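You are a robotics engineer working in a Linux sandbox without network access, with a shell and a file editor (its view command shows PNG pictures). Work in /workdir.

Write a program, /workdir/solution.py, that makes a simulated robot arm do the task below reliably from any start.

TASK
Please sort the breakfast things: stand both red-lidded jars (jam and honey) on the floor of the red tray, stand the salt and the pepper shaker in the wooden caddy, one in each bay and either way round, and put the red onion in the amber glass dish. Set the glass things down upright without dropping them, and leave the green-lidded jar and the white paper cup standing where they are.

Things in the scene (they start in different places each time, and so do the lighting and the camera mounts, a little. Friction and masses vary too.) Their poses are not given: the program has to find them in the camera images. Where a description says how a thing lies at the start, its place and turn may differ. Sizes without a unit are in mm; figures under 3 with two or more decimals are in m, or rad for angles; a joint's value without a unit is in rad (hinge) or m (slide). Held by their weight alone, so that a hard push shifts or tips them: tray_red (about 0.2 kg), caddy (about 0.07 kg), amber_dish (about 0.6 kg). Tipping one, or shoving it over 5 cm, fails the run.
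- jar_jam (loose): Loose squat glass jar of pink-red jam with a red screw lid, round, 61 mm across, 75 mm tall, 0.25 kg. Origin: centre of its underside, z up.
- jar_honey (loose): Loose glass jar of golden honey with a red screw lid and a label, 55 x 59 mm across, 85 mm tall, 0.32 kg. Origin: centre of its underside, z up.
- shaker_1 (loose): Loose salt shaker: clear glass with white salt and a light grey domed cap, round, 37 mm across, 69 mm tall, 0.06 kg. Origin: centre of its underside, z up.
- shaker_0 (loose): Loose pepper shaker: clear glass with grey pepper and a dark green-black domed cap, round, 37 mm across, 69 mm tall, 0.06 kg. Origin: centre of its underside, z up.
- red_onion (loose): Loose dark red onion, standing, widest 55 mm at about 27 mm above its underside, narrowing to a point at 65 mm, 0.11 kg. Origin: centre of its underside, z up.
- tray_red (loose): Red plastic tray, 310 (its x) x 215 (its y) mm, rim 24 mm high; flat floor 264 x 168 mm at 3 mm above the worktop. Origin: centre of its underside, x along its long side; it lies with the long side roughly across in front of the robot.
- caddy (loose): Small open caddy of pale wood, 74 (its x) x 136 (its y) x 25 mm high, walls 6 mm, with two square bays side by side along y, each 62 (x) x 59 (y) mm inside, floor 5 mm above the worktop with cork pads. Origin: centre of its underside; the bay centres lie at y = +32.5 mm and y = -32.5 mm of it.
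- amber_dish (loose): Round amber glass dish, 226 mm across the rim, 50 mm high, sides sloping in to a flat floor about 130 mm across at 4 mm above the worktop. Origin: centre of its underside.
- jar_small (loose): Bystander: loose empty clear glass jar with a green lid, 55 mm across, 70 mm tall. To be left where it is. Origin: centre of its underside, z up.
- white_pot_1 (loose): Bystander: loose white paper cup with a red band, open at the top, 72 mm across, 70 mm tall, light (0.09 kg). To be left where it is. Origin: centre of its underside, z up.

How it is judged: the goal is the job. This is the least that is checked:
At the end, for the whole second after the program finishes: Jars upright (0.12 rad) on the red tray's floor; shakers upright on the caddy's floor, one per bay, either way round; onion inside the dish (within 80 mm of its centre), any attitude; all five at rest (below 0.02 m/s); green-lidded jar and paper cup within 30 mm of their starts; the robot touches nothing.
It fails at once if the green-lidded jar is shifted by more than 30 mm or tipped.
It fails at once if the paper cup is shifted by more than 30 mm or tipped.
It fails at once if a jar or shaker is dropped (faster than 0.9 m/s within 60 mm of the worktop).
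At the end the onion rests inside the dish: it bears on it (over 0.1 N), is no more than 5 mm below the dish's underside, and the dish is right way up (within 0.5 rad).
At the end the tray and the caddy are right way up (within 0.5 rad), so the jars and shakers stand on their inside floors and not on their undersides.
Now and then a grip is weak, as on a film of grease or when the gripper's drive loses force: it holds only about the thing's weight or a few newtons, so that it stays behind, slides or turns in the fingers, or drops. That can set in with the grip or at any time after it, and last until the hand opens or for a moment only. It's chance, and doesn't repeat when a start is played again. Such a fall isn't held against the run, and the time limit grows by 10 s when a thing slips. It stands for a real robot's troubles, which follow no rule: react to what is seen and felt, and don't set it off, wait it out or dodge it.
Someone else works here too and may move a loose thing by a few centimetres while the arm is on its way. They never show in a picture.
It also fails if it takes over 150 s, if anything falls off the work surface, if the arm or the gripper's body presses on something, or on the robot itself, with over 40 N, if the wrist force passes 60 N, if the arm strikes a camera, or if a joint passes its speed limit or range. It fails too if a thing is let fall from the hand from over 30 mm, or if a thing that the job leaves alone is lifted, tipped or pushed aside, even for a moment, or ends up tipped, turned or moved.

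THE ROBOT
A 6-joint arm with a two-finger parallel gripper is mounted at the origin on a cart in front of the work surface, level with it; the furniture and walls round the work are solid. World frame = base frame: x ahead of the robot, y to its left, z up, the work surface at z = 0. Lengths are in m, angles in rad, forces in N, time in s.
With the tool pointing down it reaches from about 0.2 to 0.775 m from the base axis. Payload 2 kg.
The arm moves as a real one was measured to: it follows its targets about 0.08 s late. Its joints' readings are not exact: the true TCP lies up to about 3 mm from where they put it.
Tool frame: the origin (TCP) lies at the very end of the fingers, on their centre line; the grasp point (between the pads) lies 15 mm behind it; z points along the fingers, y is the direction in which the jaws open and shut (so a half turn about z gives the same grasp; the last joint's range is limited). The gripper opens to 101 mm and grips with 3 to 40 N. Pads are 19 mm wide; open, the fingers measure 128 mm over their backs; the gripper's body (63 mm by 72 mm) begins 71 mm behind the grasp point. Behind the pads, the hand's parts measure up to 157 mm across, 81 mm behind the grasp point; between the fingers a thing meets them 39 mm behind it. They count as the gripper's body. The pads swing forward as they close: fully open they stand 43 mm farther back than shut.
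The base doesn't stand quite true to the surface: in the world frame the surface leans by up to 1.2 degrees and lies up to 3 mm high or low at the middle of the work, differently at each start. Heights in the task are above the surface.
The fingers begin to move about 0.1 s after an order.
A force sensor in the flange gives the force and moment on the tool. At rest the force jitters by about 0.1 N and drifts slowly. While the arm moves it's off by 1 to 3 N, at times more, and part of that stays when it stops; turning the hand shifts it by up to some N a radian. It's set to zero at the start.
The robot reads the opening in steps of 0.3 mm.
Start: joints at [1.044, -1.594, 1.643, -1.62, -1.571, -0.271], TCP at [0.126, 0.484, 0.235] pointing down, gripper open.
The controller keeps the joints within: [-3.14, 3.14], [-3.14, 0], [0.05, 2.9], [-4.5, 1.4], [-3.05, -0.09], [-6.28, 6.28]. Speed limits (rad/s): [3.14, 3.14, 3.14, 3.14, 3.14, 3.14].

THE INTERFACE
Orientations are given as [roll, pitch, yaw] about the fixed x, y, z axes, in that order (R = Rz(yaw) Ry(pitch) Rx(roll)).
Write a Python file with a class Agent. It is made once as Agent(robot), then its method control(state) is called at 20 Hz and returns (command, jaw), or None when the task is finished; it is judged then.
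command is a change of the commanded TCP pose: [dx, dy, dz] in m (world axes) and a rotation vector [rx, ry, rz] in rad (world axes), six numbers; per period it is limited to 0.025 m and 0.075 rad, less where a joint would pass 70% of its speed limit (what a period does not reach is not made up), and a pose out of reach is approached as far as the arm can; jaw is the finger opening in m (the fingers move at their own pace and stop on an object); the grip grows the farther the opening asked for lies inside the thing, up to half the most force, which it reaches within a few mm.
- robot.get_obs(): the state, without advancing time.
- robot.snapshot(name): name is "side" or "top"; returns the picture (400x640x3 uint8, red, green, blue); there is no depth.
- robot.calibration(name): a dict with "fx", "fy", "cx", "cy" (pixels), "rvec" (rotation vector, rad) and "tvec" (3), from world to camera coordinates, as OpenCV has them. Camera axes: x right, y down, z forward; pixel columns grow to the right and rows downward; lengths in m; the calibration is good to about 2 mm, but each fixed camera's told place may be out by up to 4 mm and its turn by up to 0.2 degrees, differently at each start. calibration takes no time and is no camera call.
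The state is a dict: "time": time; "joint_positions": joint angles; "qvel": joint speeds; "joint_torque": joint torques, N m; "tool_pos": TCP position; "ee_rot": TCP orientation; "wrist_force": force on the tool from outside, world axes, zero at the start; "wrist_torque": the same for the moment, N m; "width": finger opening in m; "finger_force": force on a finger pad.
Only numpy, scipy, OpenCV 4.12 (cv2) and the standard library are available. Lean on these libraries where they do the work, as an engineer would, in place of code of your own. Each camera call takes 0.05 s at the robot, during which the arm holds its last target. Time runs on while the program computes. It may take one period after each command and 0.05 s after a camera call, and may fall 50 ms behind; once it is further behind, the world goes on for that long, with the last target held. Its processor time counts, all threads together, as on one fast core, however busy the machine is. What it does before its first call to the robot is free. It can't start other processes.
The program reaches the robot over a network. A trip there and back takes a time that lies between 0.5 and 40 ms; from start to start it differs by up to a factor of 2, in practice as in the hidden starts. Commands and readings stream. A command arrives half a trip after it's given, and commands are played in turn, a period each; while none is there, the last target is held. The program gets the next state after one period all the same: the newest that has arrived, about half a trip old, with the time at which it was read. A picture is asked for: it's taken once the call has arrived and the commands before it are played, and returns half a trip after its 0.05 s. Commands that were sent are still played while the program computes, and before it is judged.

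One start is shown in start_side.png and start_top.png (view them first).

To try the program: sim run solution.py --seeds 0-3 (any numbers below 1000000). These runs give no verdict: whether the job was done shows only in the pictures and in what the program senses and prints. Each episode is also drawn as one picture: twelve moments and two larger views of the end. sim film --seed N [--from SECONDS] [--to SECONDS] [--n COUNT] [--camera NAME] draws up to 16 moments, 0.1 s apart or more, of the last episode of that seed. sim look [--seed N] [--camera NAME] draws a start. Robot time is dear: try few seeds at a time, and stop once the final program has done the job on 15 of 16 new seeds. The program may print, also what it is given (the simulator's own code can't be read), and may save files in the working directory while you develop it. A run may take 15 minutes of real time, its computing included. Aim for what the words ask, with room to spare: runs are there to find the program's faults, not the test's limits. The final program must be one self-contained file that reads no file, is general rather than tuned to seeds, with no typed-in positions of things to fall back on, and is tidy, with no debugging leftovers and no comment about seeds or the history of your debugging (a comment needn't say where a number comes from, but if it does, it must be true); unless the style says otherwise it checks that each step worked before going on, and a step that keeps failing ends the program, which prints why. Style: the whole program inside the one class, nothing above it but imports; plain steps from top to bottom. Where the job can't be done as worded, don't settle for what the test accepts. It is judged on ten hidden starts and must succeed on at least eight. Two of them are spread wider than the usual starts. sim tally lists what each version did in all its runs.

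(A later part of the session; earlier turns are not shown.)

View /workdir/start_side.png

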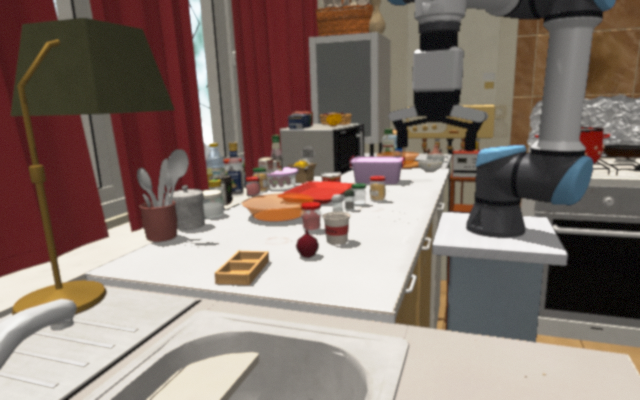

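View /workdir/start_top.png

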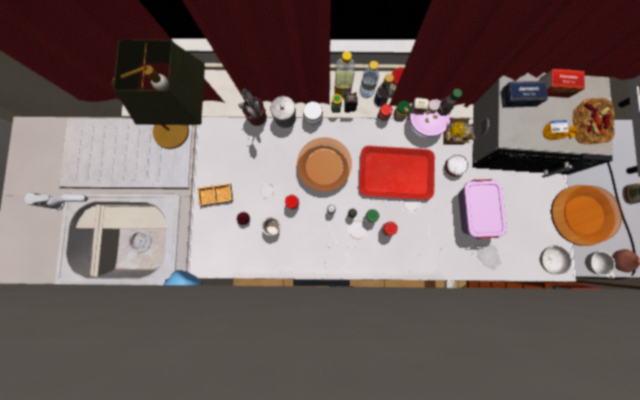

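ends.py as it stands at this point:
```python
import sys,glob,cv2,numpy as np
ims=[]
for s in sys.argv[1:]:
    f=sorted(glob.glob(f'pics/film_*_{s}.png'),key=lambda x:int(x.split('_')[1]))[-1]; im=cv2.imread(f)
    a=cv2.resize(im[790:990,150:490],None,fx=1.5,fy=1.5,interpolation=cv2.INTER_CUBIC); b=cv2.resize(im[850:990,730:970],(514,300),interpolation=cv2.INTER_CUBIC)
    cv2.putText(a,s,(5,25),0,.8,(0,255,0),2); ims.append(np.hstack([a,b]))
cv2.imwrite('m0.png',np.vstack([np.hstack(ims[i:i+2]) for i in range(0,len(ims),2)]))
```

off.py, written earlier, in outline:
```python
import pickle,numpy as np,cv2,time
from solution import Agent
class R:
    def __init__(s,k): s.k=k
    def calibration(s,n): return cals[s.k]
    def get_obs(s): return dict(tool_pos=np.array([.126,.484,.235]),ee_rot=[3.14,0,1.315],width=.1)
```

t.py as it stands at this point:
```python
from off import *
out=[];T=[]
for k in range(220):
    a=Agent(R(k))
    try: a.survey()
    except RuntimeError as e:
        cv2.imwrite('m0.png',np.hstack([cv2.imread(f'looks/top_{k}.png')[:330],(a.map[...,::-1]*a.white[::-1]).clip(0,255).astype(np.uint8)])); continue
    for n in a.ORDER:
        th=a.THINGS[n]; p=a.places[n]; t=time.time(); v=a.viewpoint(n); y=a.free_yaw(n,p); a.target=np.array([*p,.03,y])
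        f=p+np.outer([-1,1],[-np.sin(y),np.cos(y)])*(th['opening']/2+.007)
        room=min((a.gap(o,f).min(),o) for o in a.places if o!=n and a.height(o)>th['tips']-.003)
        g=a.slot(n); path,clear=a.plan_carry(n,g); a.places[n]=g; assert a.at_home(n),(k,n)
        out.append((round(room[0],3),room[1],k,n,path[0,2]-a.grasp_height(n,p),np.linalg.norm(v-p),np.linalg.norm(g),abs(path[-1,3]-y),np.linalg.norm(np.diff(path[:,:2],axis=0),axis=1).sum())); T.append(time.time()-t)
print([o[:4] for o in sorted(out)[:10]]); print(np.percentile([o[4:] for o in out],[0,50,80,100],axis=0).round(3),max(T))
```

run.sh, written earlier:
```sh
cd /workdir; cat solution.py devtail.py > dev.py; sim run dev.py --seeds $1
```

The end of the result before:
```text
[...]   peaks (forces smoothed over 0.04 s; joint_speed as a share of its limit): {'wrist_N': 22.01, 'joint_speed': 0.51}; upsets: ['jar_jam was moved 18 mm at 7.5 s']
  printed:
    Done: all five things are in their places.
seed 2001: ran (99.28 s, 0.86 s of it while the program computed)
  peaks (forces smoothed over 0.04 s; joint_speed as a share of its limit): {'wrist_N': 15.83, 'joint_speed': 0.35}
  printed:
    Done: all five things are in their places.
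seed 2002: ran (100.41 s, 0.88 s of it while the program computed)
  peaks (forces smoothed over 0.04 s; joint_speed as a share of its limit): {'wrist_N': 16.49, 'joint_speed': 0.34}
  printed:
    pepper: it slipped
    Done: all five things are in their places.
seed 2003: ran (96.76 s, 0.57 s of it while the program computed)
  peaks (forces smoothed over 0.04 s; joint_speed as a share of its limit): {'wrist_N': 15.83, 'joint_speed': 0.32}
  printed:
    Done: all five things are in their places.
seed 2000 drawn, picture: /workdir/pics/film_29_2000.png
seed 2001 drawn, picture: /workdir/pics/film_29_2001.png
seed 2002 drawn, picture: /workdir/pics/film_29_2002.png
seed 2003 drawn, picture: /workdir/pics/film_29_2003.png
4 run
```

```bash
cd /workdir; sim run solution.py --seeds 2004-2007; python3 ends.py $(seq 2000 2007)
```

View /workdir/m0.png

```text
seed 2004: ran (97.86 s, 0.77 s of it while the program computed)
  peaks (forces smoothed over 0.04 s; joint_speed as a share of its limit): {'wrist_N': 20.55, 'joint_speed': 0.45}; upsets: ['jar_jam was moved 35 mm at 7.3 s']
  printed:
    Done: all five things are in their places.
seed 2005: ran (96.06 s, 1.13 s of it while the program computed)
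  peaks (forces smoothed over 0.04 s; joint_speed as a share of its limit): {'wrist_N': 22.04, 'joint_speed': 0.46}; upsets: ['jar_jam was moved 27 mm at 8.0 s']
  printed:
    Done: all five things are in their places.
seed 2006: ran (84.03 s, 1.18 s of it while the program computed)
  peaks (forces smoothed over 0.04 s; joint_speed as a share of its limit): {'wrist_N': 20.27, 'joint_speed': 0.36}; upsets: ['jar_jam was moved 24 mm at 8.5 s']
  printed:
    Stopped: the pepper is not to be seen standing anywhere
seed 2007: ran (95.52 s, 0.56 s of it while the program computed)
  peaks (forces smoothed over 0.04 s; joint_speed as a share of its limit): {'wrist_N': 18.34, 'joint_speed': 0.33}; upsets: ['jar_jam was moved 34 mm at 1.4 s']
  printed:
    Done: all five things are in their places.
seed 2004 drawn, picture: /workdir/pics/film_33_2004.png
seed 2005 drawn, picture: /workdir/pics/film_33_2005.png
seed 2006 drawn, picture: /workdir/pics/film_33_2006.png
seed 2007 drawn, picture: /workdir/pics/film_33_2007.png
4 run
```

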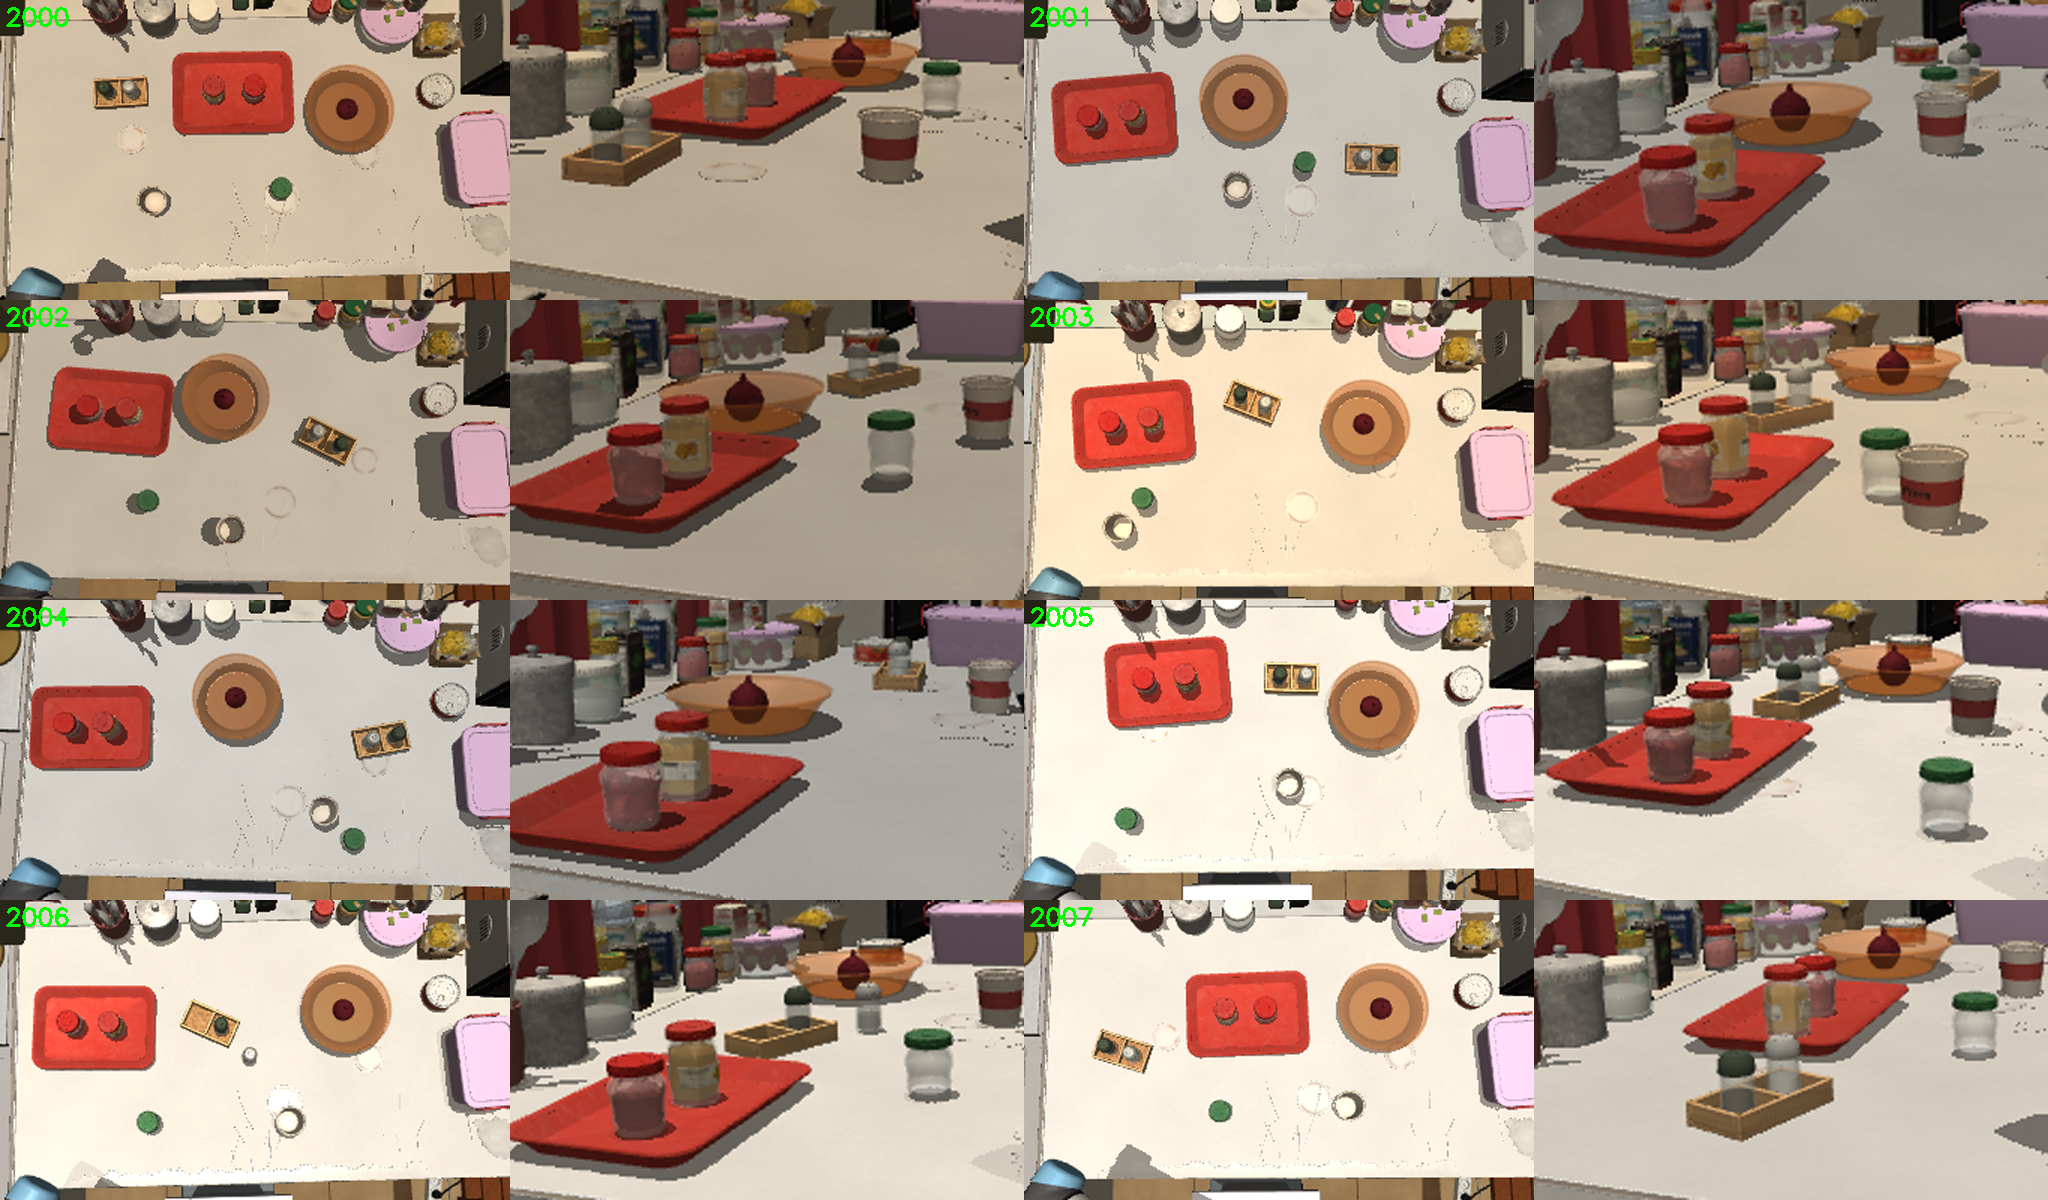

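```bash
cd /workdir; bash run.sh 2006 | tail -9; cat > t.py <<'E'
from off import *
import glob,os
ims=[]
for f in sorted(glob.glob('data/run_*'),key=os.path.getmtime):
    d=pickle.load(open(f,'rb')); a=Agent(R(0)); a.plane,a.projection,a.eye,a.white=d[2:6]
    t,m,pl,tu,fo,tg,h=d[1][-1]; a.places=pl;a.turns=tu; a.map=(m/a.white).astype('f'); sp=a.from_map(a.cells,.061)
    red,green,blue=cv2.split(a.map); W=cv2.blur((red-blue)/(red+blue+.01),(7,7)); W2=cv2.blur(red-blue,(7,7)); o=[]
    for n in('pepper','salt'):
        if not a.at_home(n): continue
        D=np.linalg.norm(sp-pl[n],axis=2); i=np.unravel_index(D.argmin(),D.shape); S=a.scores(n,a.map,sp)
        o.append((n,*np.round([S[D<.012].max(),W[i],W2[i],a.map[i].mean()],2).tolist()))
    inn=(a.gap('caddy',a.cells)<-.012); m0=(d[1][0][1]/a.white).astype('f'); r,g,b=cv2.split(m0)
    print(f[9:15],a.white.round(),o,'empty',cv2.blur((r-b)/(r+b+.01),(7,7))[inn].min().round(2))
    r,c=(a.MAP_CORNER[:2]-pl['caddy'])/.002; ims.append(cv2.resize(cv2.getRectSubPix(m[...,::-1].copy(),(90,70),(c,r)),None,fx=4,fy=4,interpolation=cv2.INTER_CUBIC))
ims=(ims+[ims[0]*0]*5)[:15]
cv2.imwrite('m0.png',np.vstack([np.hstack(ims[i:i+5]) for i in(0,5,10)]))
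E
python3 t.py
```

View /workdir/m0.png

```text
    55.0 pick onion None w 52.8 f 17.7
    64.2 down onion from 0.073 0.9 f 21
    72.4 pick pepper None w 36.1 f 17.7
    78.7 down pepper from 0.069 0.4 f 19
    Stopped: the pepper is not to be seen standing anywhere
    82.7 END plane [ 9.  -3.5 -5.7]
    key 0.0135
seed 2006 drawn, picture: /workdir/pics/film_34_2006.png
1 run
0.0092 [193. 179. 164.] [('pepper', 0.6700000166893005, 0.03999999910593033, 0.019999999552965164, 0.27000001072883606), ('salt', 1.3300000429153442, 0.009999999776482582, 0.019999999552965164, 0.8399999737739563)] empty 0.22
0.0187 [197. 188. 184.] [('pepper', 0.6899999976158142, 0.03999999910593033, 0.019999999552965164, 0.25999999046325684), ('salt', 1.350000023841858, 0.009999999776482582, 0.019999999552965164, 0.8799999952316284)] empty 0.24
0.0129 [215. 217. 219.] [('pepper', 0.6600000262260437, 0.09000000357627869, 0.05000000074505806, 0.30000001192092896), ('salt', 1.6100000143051147, 0.03999999910593033, 0.07000000029802322, 0.9100000262260437)] empty 0.11
0.0136 [226. 228. 224.] [('pepper', 0.6000000238418579, 0.10999999940395355, 0.05999999865889549, 0.30000001192092896), ('salt', 1.5399999618530273, 0.03999999910593033, 0.07000000029802322, 0.9399999976158142)] empty 0.12
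0.0149 [195. 186. 186.] [('pepper', 0.6600000262260437, 0.029999999329447746, 0.019999999552965164, 0.2800000011920929), ('salt', 1.2799999713897705, 0.009999999776482582, 0.019999999552965164, 0.8999999761581421)] empty 0.08
0.0213 [220. 209. 202.] [('pepper', 0.6600000262260437, 0.05000000074505806, 0.029999999329447746, 0.2800000011920929), ('salt', 1.5099999904632568, 0.009999999776482582, 0.019999999552965164, 0.8500000238418579)] empty 0.15
-0.011 [192. 188. 197.] [('pepper', 0.46000000834465027, 0.05000000074505806, 0.03999999910593033, 0.36000001430511475)] empty 0.14
-0.007 [188. 180. 177.] [('pepper', 0.6600000262260437, 0.05000000074505806, 0.019999999552965164, 0.25999999046325684), ('salt', 1.5099999904632568, 0.009999999776482582, 0.009999999776482582, 0.9300000071525574)] empty 0.19
0.0115 [227. 230. 219.] [('pepper', 0.6499999761581421, 0.12999999523162842, 0.07000000029802322, 0.30000001192092896), ('salt', 1.409999966621399, 0.05999999865889549, 0.10000000149011612, 0.9200000166893005)] empty 0.1
0.0183 [228. 220. 214.] [('pepper', 0.6700000166893005, 0.05000000074505806, 0.029999999329447746, 0.27000001072883606), ('salt', 1.5199999809265137, 0.009999999776482582, 0.009999999776482582, 0.9700000286102295)] empty 0.26
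0.0056 [192. 183. 180.] [('pepper', 0.6499999761581421, 0.05000000074505806, 0.019999999552965164, 0.25999999046325684), ('salt', 1.440000057220459, 0.009999999776482582, 0.009999999776482582, 0.8100000023841858)] empty 0.08
-0.000 [206. 192. 184.] [('pepper', 0.5600000023841858, 0.03999999910593033, 0.019999999552965164, 0.36000001430511475), ('salt', 1.4600000381469727, 0.009999999776482582, 0.009999999776482582, 0.9200000166893005)] empty 0.11
0.0227 [188. 182. 180.] [('pepper', 0.5600000023841858, 0.029999999329447746, 0.019999999552965164, 0.3499999940395355)] empty 0.16
0.0135 [189. 181. 177.] [('pepper', 0.25, 0.03999999910593033, 0.03999999910593033, 0.49000000953674316)] empty 0.21
```

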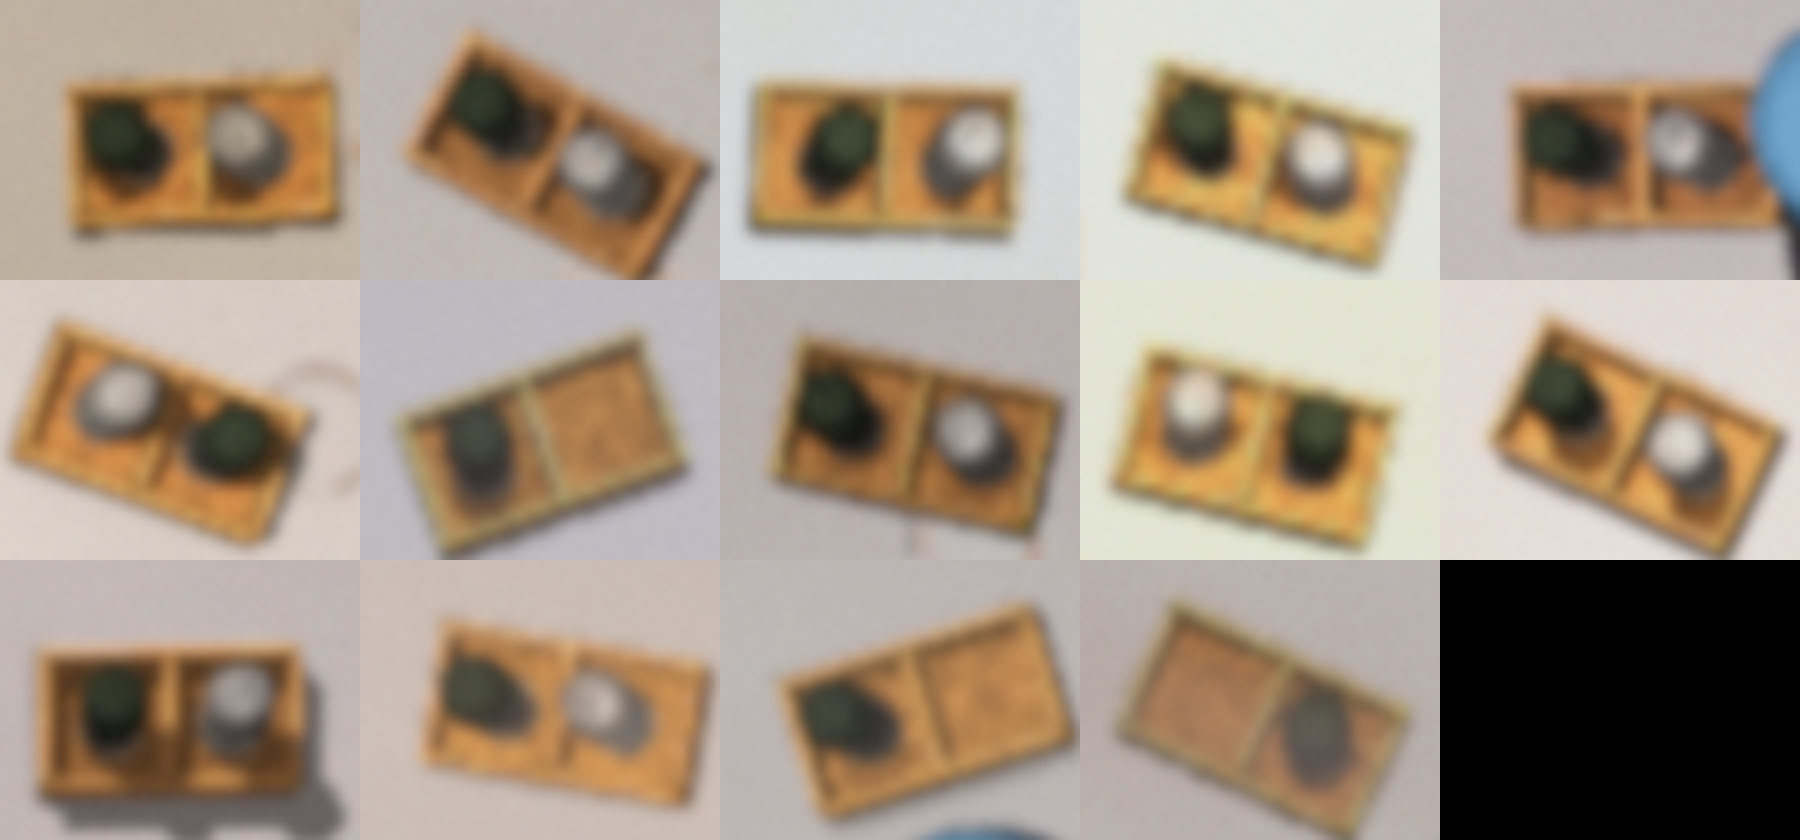

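```bash
cd /workdir; cat > t.py <<'E'
from off import *
o=[];ims={}
for k in range(220):
    a=Agent(R(k))
    try:a.survey()
    except: continue
    r,g,b=cv2.split(a.map); W=(r-b)/(r+b+.1); row=[k]
    for h in a.HOLDERS:
        G=a.gap(h,a.cells); row.append(np.percentile(W[(G<-.006)&(G>-.02)],15))
    row.append(np.percentile(b[a.gap('tray',a.cells)<-.02],90)); o.append(row); ims[k]=cv2.imread(f'looks/top_{k}.png')[60:320,120:560]
o=np.array(o);np.set_printoptions(precision=2,suppress=True)
for j in(1,2,3): print(o[np.argsort(o[:,j])[:6]][:,[0,j]].T)
print(o[np.argsort(-o[:,4])[:6]][:,[0,4]].T)
ks=[int(o[np.argsort(o[:,j])[i],0]) for j in(1,2,3) for i in range(3)]
cv2.imwrite('m0.png',cv2.resize(np.vstack([np.hstack([ims[k] for k in ks[i:i+3]]) for i in(0,3,6)]),None,fx=1.4,fy=1.4))
E
python3 t.py
```

View /workdir/m0.png

```text
[[ 11.   171.    64.    38.    71.   108.  ]
 [  0.01   0.02   0.02   0.02   0.02   0.02]]
[[177.    20.    71.   151.   171.    70.  ]
 [  0.18   0.19   0.19   0.2    0.22   0.22]]
[[ 47.    38.    71.   142.   134.   124.  ]
 [  0.04   0.04   0.05   0.05   0.06   0.06]]
[[ 71.   116.   190.    79.   191.   177.  ]
 [  0.38   0.37   0.37   0.37   0.36   0.3 ]]
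```

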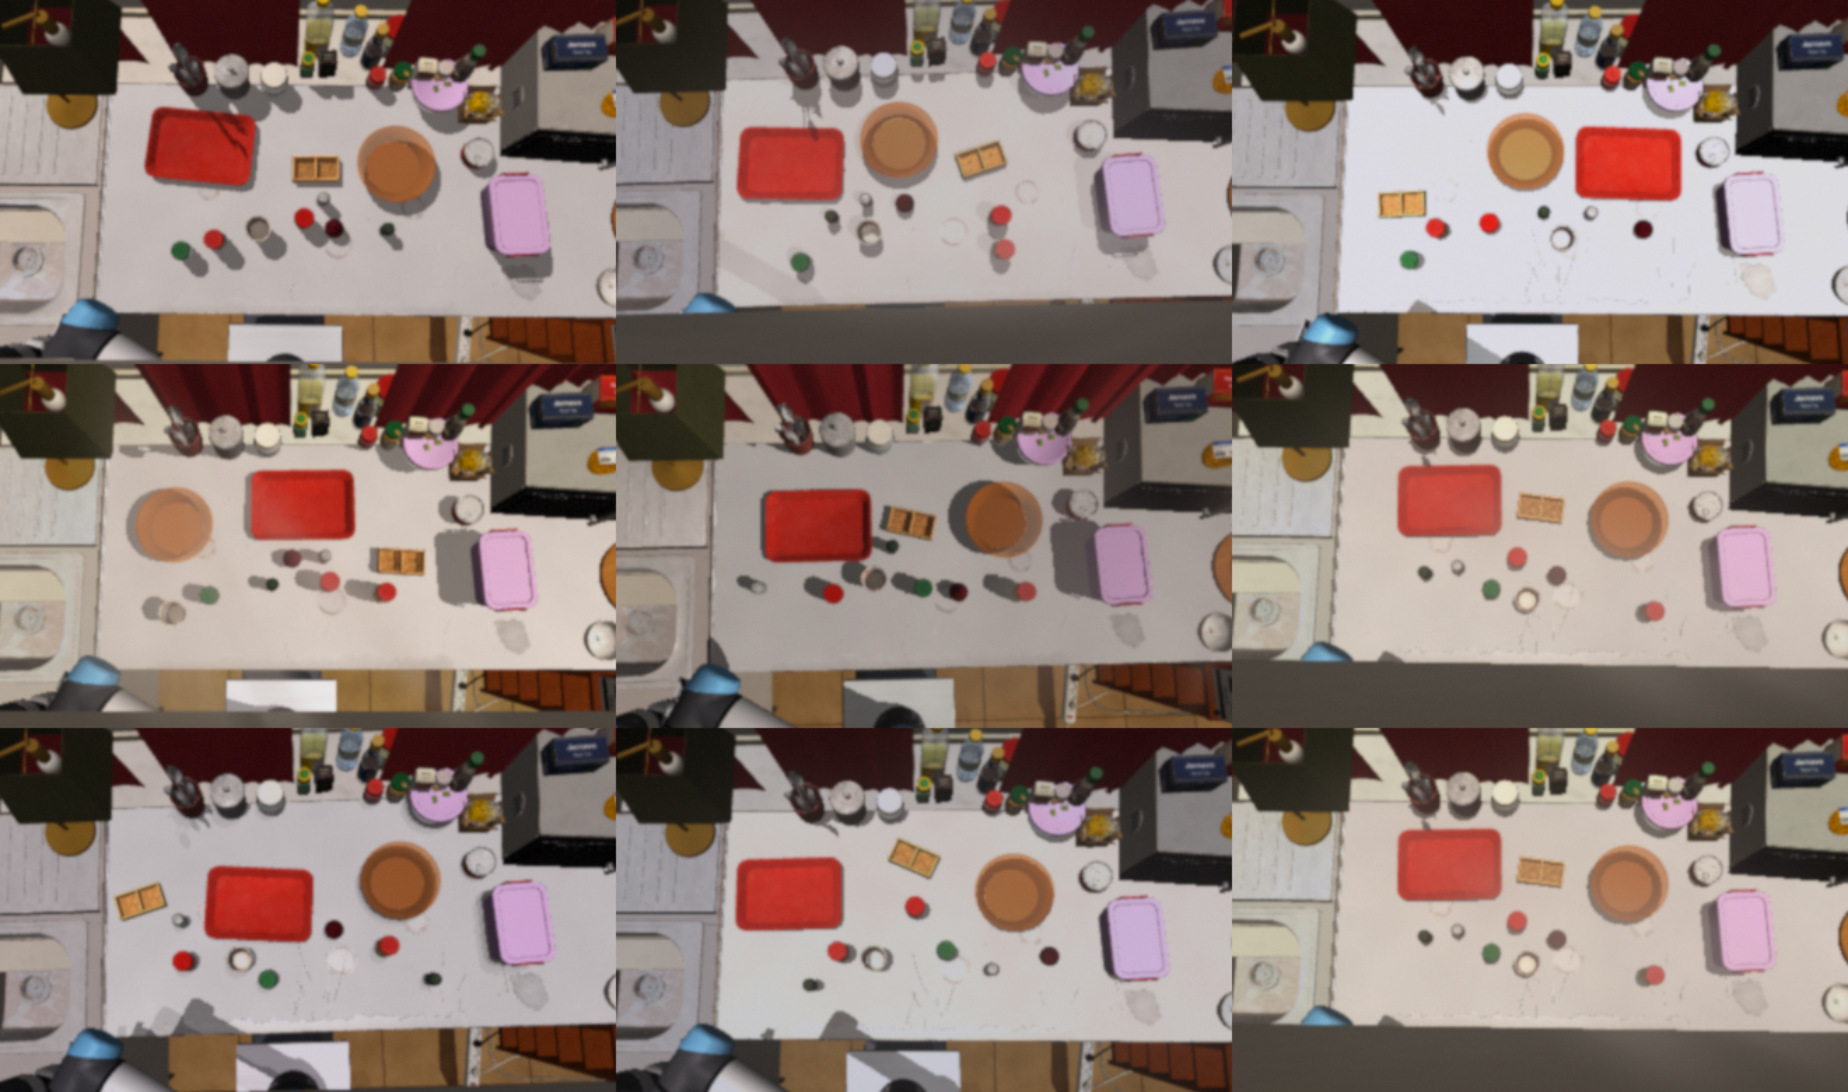

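```bash
cd /workdir; cat > haze.py <<'E'
from off import *
import glob,sys
from multiprocessing import Pool
class H(R):
    def snapshot(s,n):
        im=R.snapshot(s,n).astype('f'); g=np.random.default_rng(s.k); y,x=np.indices((400,640))
        al=(.5*np.exp(-((x-g.uniform(230,420))**2+(y-g.uniform(160,240))**2)/2/80**2))[...,None]
        return (im*(1-al)+al*np.median(im[200:270,220:440],(0,1))+g.normal(0,1,im.shape)*np.sqrt(1-(1-al)**2)).round().clip(0,255).astype(np.uint8)
def one(k):
    a=Agent(R(k));b=Agent(H(k))
    try: a.survey()
    except RuntimeError as e: return (k,'clean',str(e))
    try: b.survey()
    except RuntimeError as e: return (k,str(e))
    bad=[]
    for n in a.places:
        e=min(np.linalg.norm(a.places[m]-b.places[n]) for m in (('first jar','second jar') if n in('first jar','second jar') else (n,)))
        if e>(.012 if n=='cup' else .004): bad.append((n,round(e*1000)))
    got=b.look(); bad+=[('lost',n) for n in a.places if n not in got]
    return (k,bad) if bad else None
def fin(f):
    d=pickle.load(open(f,'rb')); a=Agent(R(0)); a.plane,a.projection,a.eye,a.white=d[2:6]
    t,m,pl,tu,fo,tg,h=d[1][-1]; a.turns=tu; a.target=tg; o=[]
    a.least_score={n:v['score'] for n,v in a.THINGS.items()}
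    for al in(0,.3,.5):
        a.places=dict(pl); a.map=((m/a.white)*(1-al)+al+np.random.normal(0,.003,m.shape)*(al>0)).astype('f')
        for n in a.HOLDERS:
            if a.in_view(n) and not a.find_holder(n): o.append((al,n))
        for n in a.ORDER:
            if a.in_view(n) and a.at_home(n):
                s=a.find(n,.06); e=np.linalg.norm(a.places[n]-pl[n])
                if not s or e>.007: o.append((al,n,round(float(s),2),round(e*1000)))
    return f[9:15],o
if __name__=='__main__':
    with Pool(4) as p:
        for r in p.map(one,range(220)):
            if r: print(r)
        for r in p.map(fin,glob.glob('data/run_*')):
            if r[1]: print(r)
E
python3 haze.py
```

```text
(0, 'the dish is not to be seen')
(2, 'the dish is not to be seen')
(3, 'the caddy is not to be seen')
(4, 'the caddy is not to be seen')
(6, 'the dish is not to be seen')
(9, 'the dish is not to be seen')
(14, 'the dish is not to be seen')
(15, 'the dish is not to be seen')
(16, 'the dish is not to be seen')
(17, 'the dish is not to be seen')
(20, 'the dish is not to be seen')
(21, 'the caddy is not to be seen')
(22, 'the caddy is not to be seen')
(23, 'the dish is not to be seen')
(24, 'the dish is not to be seen')
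(25, 'the dish is not to be seen')
(26, 'the dish is not to be seen')
(27, 'the dish is not to be seen')
(28, 'the dish is not to be seen')
(30, 'the dish is not to be seen')
(31, 'the dish is not to be seen')
(33, 'the dish is not to be seen')
(35, 'the dish is not to be seen')
(36, 'the dish is not to be seen')
(37, 'the dish is not to be seen')
(38, 'the dish is not to be seen')
(40, 'the caddy is not to be seen')
(42, 'the dish is not to be seen')
(43, 'the caddy is not to be seen')
(44, 'the dish is not to be seen')
(45, 'the dish is not to be seen')
(46, 'the dish is not to be seen')
(47, 'the dish is not to be seen')
(48, 'the caddy is not to be seen')
(49, 'the dish is not to be seen')
(51, 'the dish is not to be seen')
(52, 'the dish is not to be seen')
(54, 'the dish is not to be seen')
(56, 'the dish is not to be seen')
(57, 'the dish is not to be seen')
(58, 'the dish is not to be seen')
(60, 'the dish is not to be seen')
(65, 'the dish is not to be seen')
(66, 'the caddy is not to be seen')
(67, 'the caddy is not to be seen')
(69, 'the dish is not to be seen')
(70, 'the dish is not to be seen')
(71, 'the dish is not to be seen')
(72, 'the dish is not to be seen')
(73, 'the caddy is not to be seen')
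(74, 'the dish is not to be seen')
(75, 'the dish is not to be seen')
(77, 'the dish is not to be seen')
(79, 'the caddy is not to be seen')
(80, 'the dish is not to be seen')
(81, 'the dish is not to be seen')
(82, 'the caddy is not to be seen')
(83, 'the caddy is not to be seen')
(86, 'the tray is not to be seen')
(87, 'the dish is not to be seen')
(89, 'the dish is not to be seen')
(90, 'the dish is not to be seen')
(92, 'the dish is not to be seen')
(93, 'the dish is not to be seen')
(94, 'the green jar is not to be seen')
(95, 'the caddy is not to be seen')
(96, 'the caddy is not to be seen')
(97, 'the dish is not to be seen')
(98, 'the dish is not to be seen')
(102, 'the caddy is not to be seen')
(103, 'the dish is not to be seen')
(104, 'the dish is not to be seen')
(107, 'the dish is not to be seen')
(111, 'the dish is not to be seen')
(113, 'the caddy is not to be seen')
(115, 'the dish is not to be seen')
(116, 'the dish is not to be seen')
(117, 'the dish is not to be seen')
(119, 'the caddy is not to be seen')
(120, 'the caddy is not to be seen')
(121, 'the dish is not to be seen')
(123, 'the dish is not to be seen')
(125, 'the caddy is not to be seen')
(127, 'the dish is not to be seen')
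(129, 'the dish is not to be seen')
(130, 'the caddy is not to be seen')
(132, 'the dish is not to be seen')
(133, 'the caddy is not to be seen')
(134, 'the dish is not to be seen')
(135, 'the dish is not to be seen')
(136, 'the dish is not to be seen')
(137, 'the dish is not to be seen')
(138, 'the dish is not to be seen')
(139, 'the dish is not to be seen')
(140, 'the dish is not to be seen')
(144, 'the dish is not to be seen')
(146, 'the dish is not to be seen')
(147, 'the dish is not to be seen')
(148, 'the dish is not to be seen')
(149, 'the dish is not to be seen')
(150, 'the dish is not to be seen')
(151, 'the dish is not to be seen')
(153, 'the dish is not to be seen')
(154, 'the dish is not to be seen')
(156, [('caddy', 993)])
(157, 'the dish is not to be seen')
(158, 'the caddy is not to be seen')
(159, 'the dish is not to be seen')
(160, 'the dish is not to be seen')
(161, 'the dish is not to be seen')
(162, 'the caddy is not to be seen')
(163, 'the dish is not to be seen')
(164, 'the dish is not to be seen')
(165, 'the dish is not to be seen')
(166, 'the dish is not to be seen')
(167, 'the caddy is not to be seen')
(168, 'the caddy is not to be seen')
(169, 'the dish is not to be seen')
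(170, 'the dish is not to be seen')
(173, 'the dish is not to be seen')
(175, 'the dish is not to be seen')
(176, 'the caddy is not to be seen')
(177, 'the dish is not to be seen')
(178, 'the dish is not to be seen')
(179, 'the dish is not to be seen')
(180, 'the dish is not to be seen')
(182, 'the dish is not to be seen')
(183, 'the dish is not to be seen')
(184, 'the dish is not to be seen')
(185, 'the caddy is not to be seen')
(186, 'the caddy is not to be seen')
(187, 'the dish is not to be seen')
(189, 'the dish is not to be seen')
(190, 'the dish is not to be seen')
(191, 'the dish is not to be seen')
(192, 'the dish is not to be seen')
(193, 'the dish is not to be seen')
(194, 'the dish is not to be seen')
(195, 'the dish is not to be seen')
(196, 'the dish is not to be seen')
(197, 'the dish is not to be seen')
(198, 'the dish is not to be seen')
(199, 'the caddy is not to be seen')
(200, 'the dish is not to be seen')
(201, 'the dish is not to be seen')
(203, 'the dish is not to be seen')
(206, 'the caddy is not to be seen')
(207, 'the dish is not to be seen')
(208, 'the dish is not to be seen')
(209, 'the dish is not to be seen')
(210, 'the caddy is not to be seen')
(211, 'the caddy is not to be seen')
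(212, 'the dish is not to be seen')
(213, 'the caddy is not to be seen')
(214, 'the dish is not to be seen')
(215, 'the dish is not to be seen')
(216, 'the caddy is not to be seen')
(217, 'the caddy is not to be seen')
(218, 'the dish is not to be seen')
(219, 'the dish is not to be seen')
('0.0056', [(0.3, 'dish'), (0.5, 'dish'), (0.5, 'caddy'), (0.5, 'pepper', 0.0, 0)])
('0.0149', [(0.5, 'dish'), (0.5, 'onion', 0.0, 0), (0.5, 'pepper', 0.0, 0)])
('0.0187', [(0.5, 'dish'), (0.5, 'caddy'), (0.5, 'onion', 0.0, 0), (0.5, 'pepper', 0.0, 0)])
('0.0227', [(0.3, 'pepper', 0.0, 0), (0.5, 'dish'), (0.5, 'caddy'), (0.5, 'onion', 0.0, 0), (0.5, 'pepper', 0.0, 0)])
('0.0136', [(0.3, 'pepper', 0.0, 0), (0.5, 'dish'), (0.5, 'caddy'), (0.5, 'onion', 0.0, 0), (0.5, 'pepper', 0.0, 0)])
('0.0135', [(0, 'pepper', 0.0, 0), (0.3, 'caddy'), (0.3, 'pepper', 0.0, 0), (0.5, 'tray'), (0.5, 'dish'), (0.5, 'caddy'), (0.5, 'first jar', 0.0, 0), (0.5, 'onion', 0.0, 0), (0.5, 'pepper', 0.0, 0)])
('0.0115', [(0.5, 'dish'), (0.5, 'caddy'), (0.5, 'onion', 0.0, 0), (0.5, 'pepper', 0.0, 0)])
('0.0213', [(0.3, 'dish'), (0.5, 'dish'), (0.5, 'caddy'), (0.5, 'onion', 0.0, 0), (0.5, 'pepper', 0.0, 0)])
('-0.011', [(0.3, 'caddy'), (0.3, 'pepper', 0.0, 0), (0.5, 'dish'), (0.5, 'caddy'), (0.5, 'onion', 0.0, 0), (0.5, 'pepper', 0.0, 0)])
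('-0.000', [(0.3, 'pepper', 0.0, 0), (0.5, 'dish'), (0.5, 'caddy'), (0.5, 'onion', 0.0, 0), (0.5, 'pepper', 0.0, 0)])
('0.0183', [(0.5, 'dish'), (0.5, 'caddy'), (0.5, 'onion', 0.0, 0), (0.5, 'pepper', 0.0, 0)])
('-0.007', [(0.5, 'dish'), (0.5, 'caddy'), (0.5, 'onion', 0.0, 0), (0.5, 'pepper', 0.0, 0)])
('0.0092', [(0.5, 'dish'), (0.5, 'caddy'), (0.5, 'pepper', 0.0, 0)])
('0.0129', [(0.5, 'dish'), (0.5, 'caddy'), (0.5, 'onion', 0.0, 0), (0.5, 'pepper', 0.0, 0)])
```

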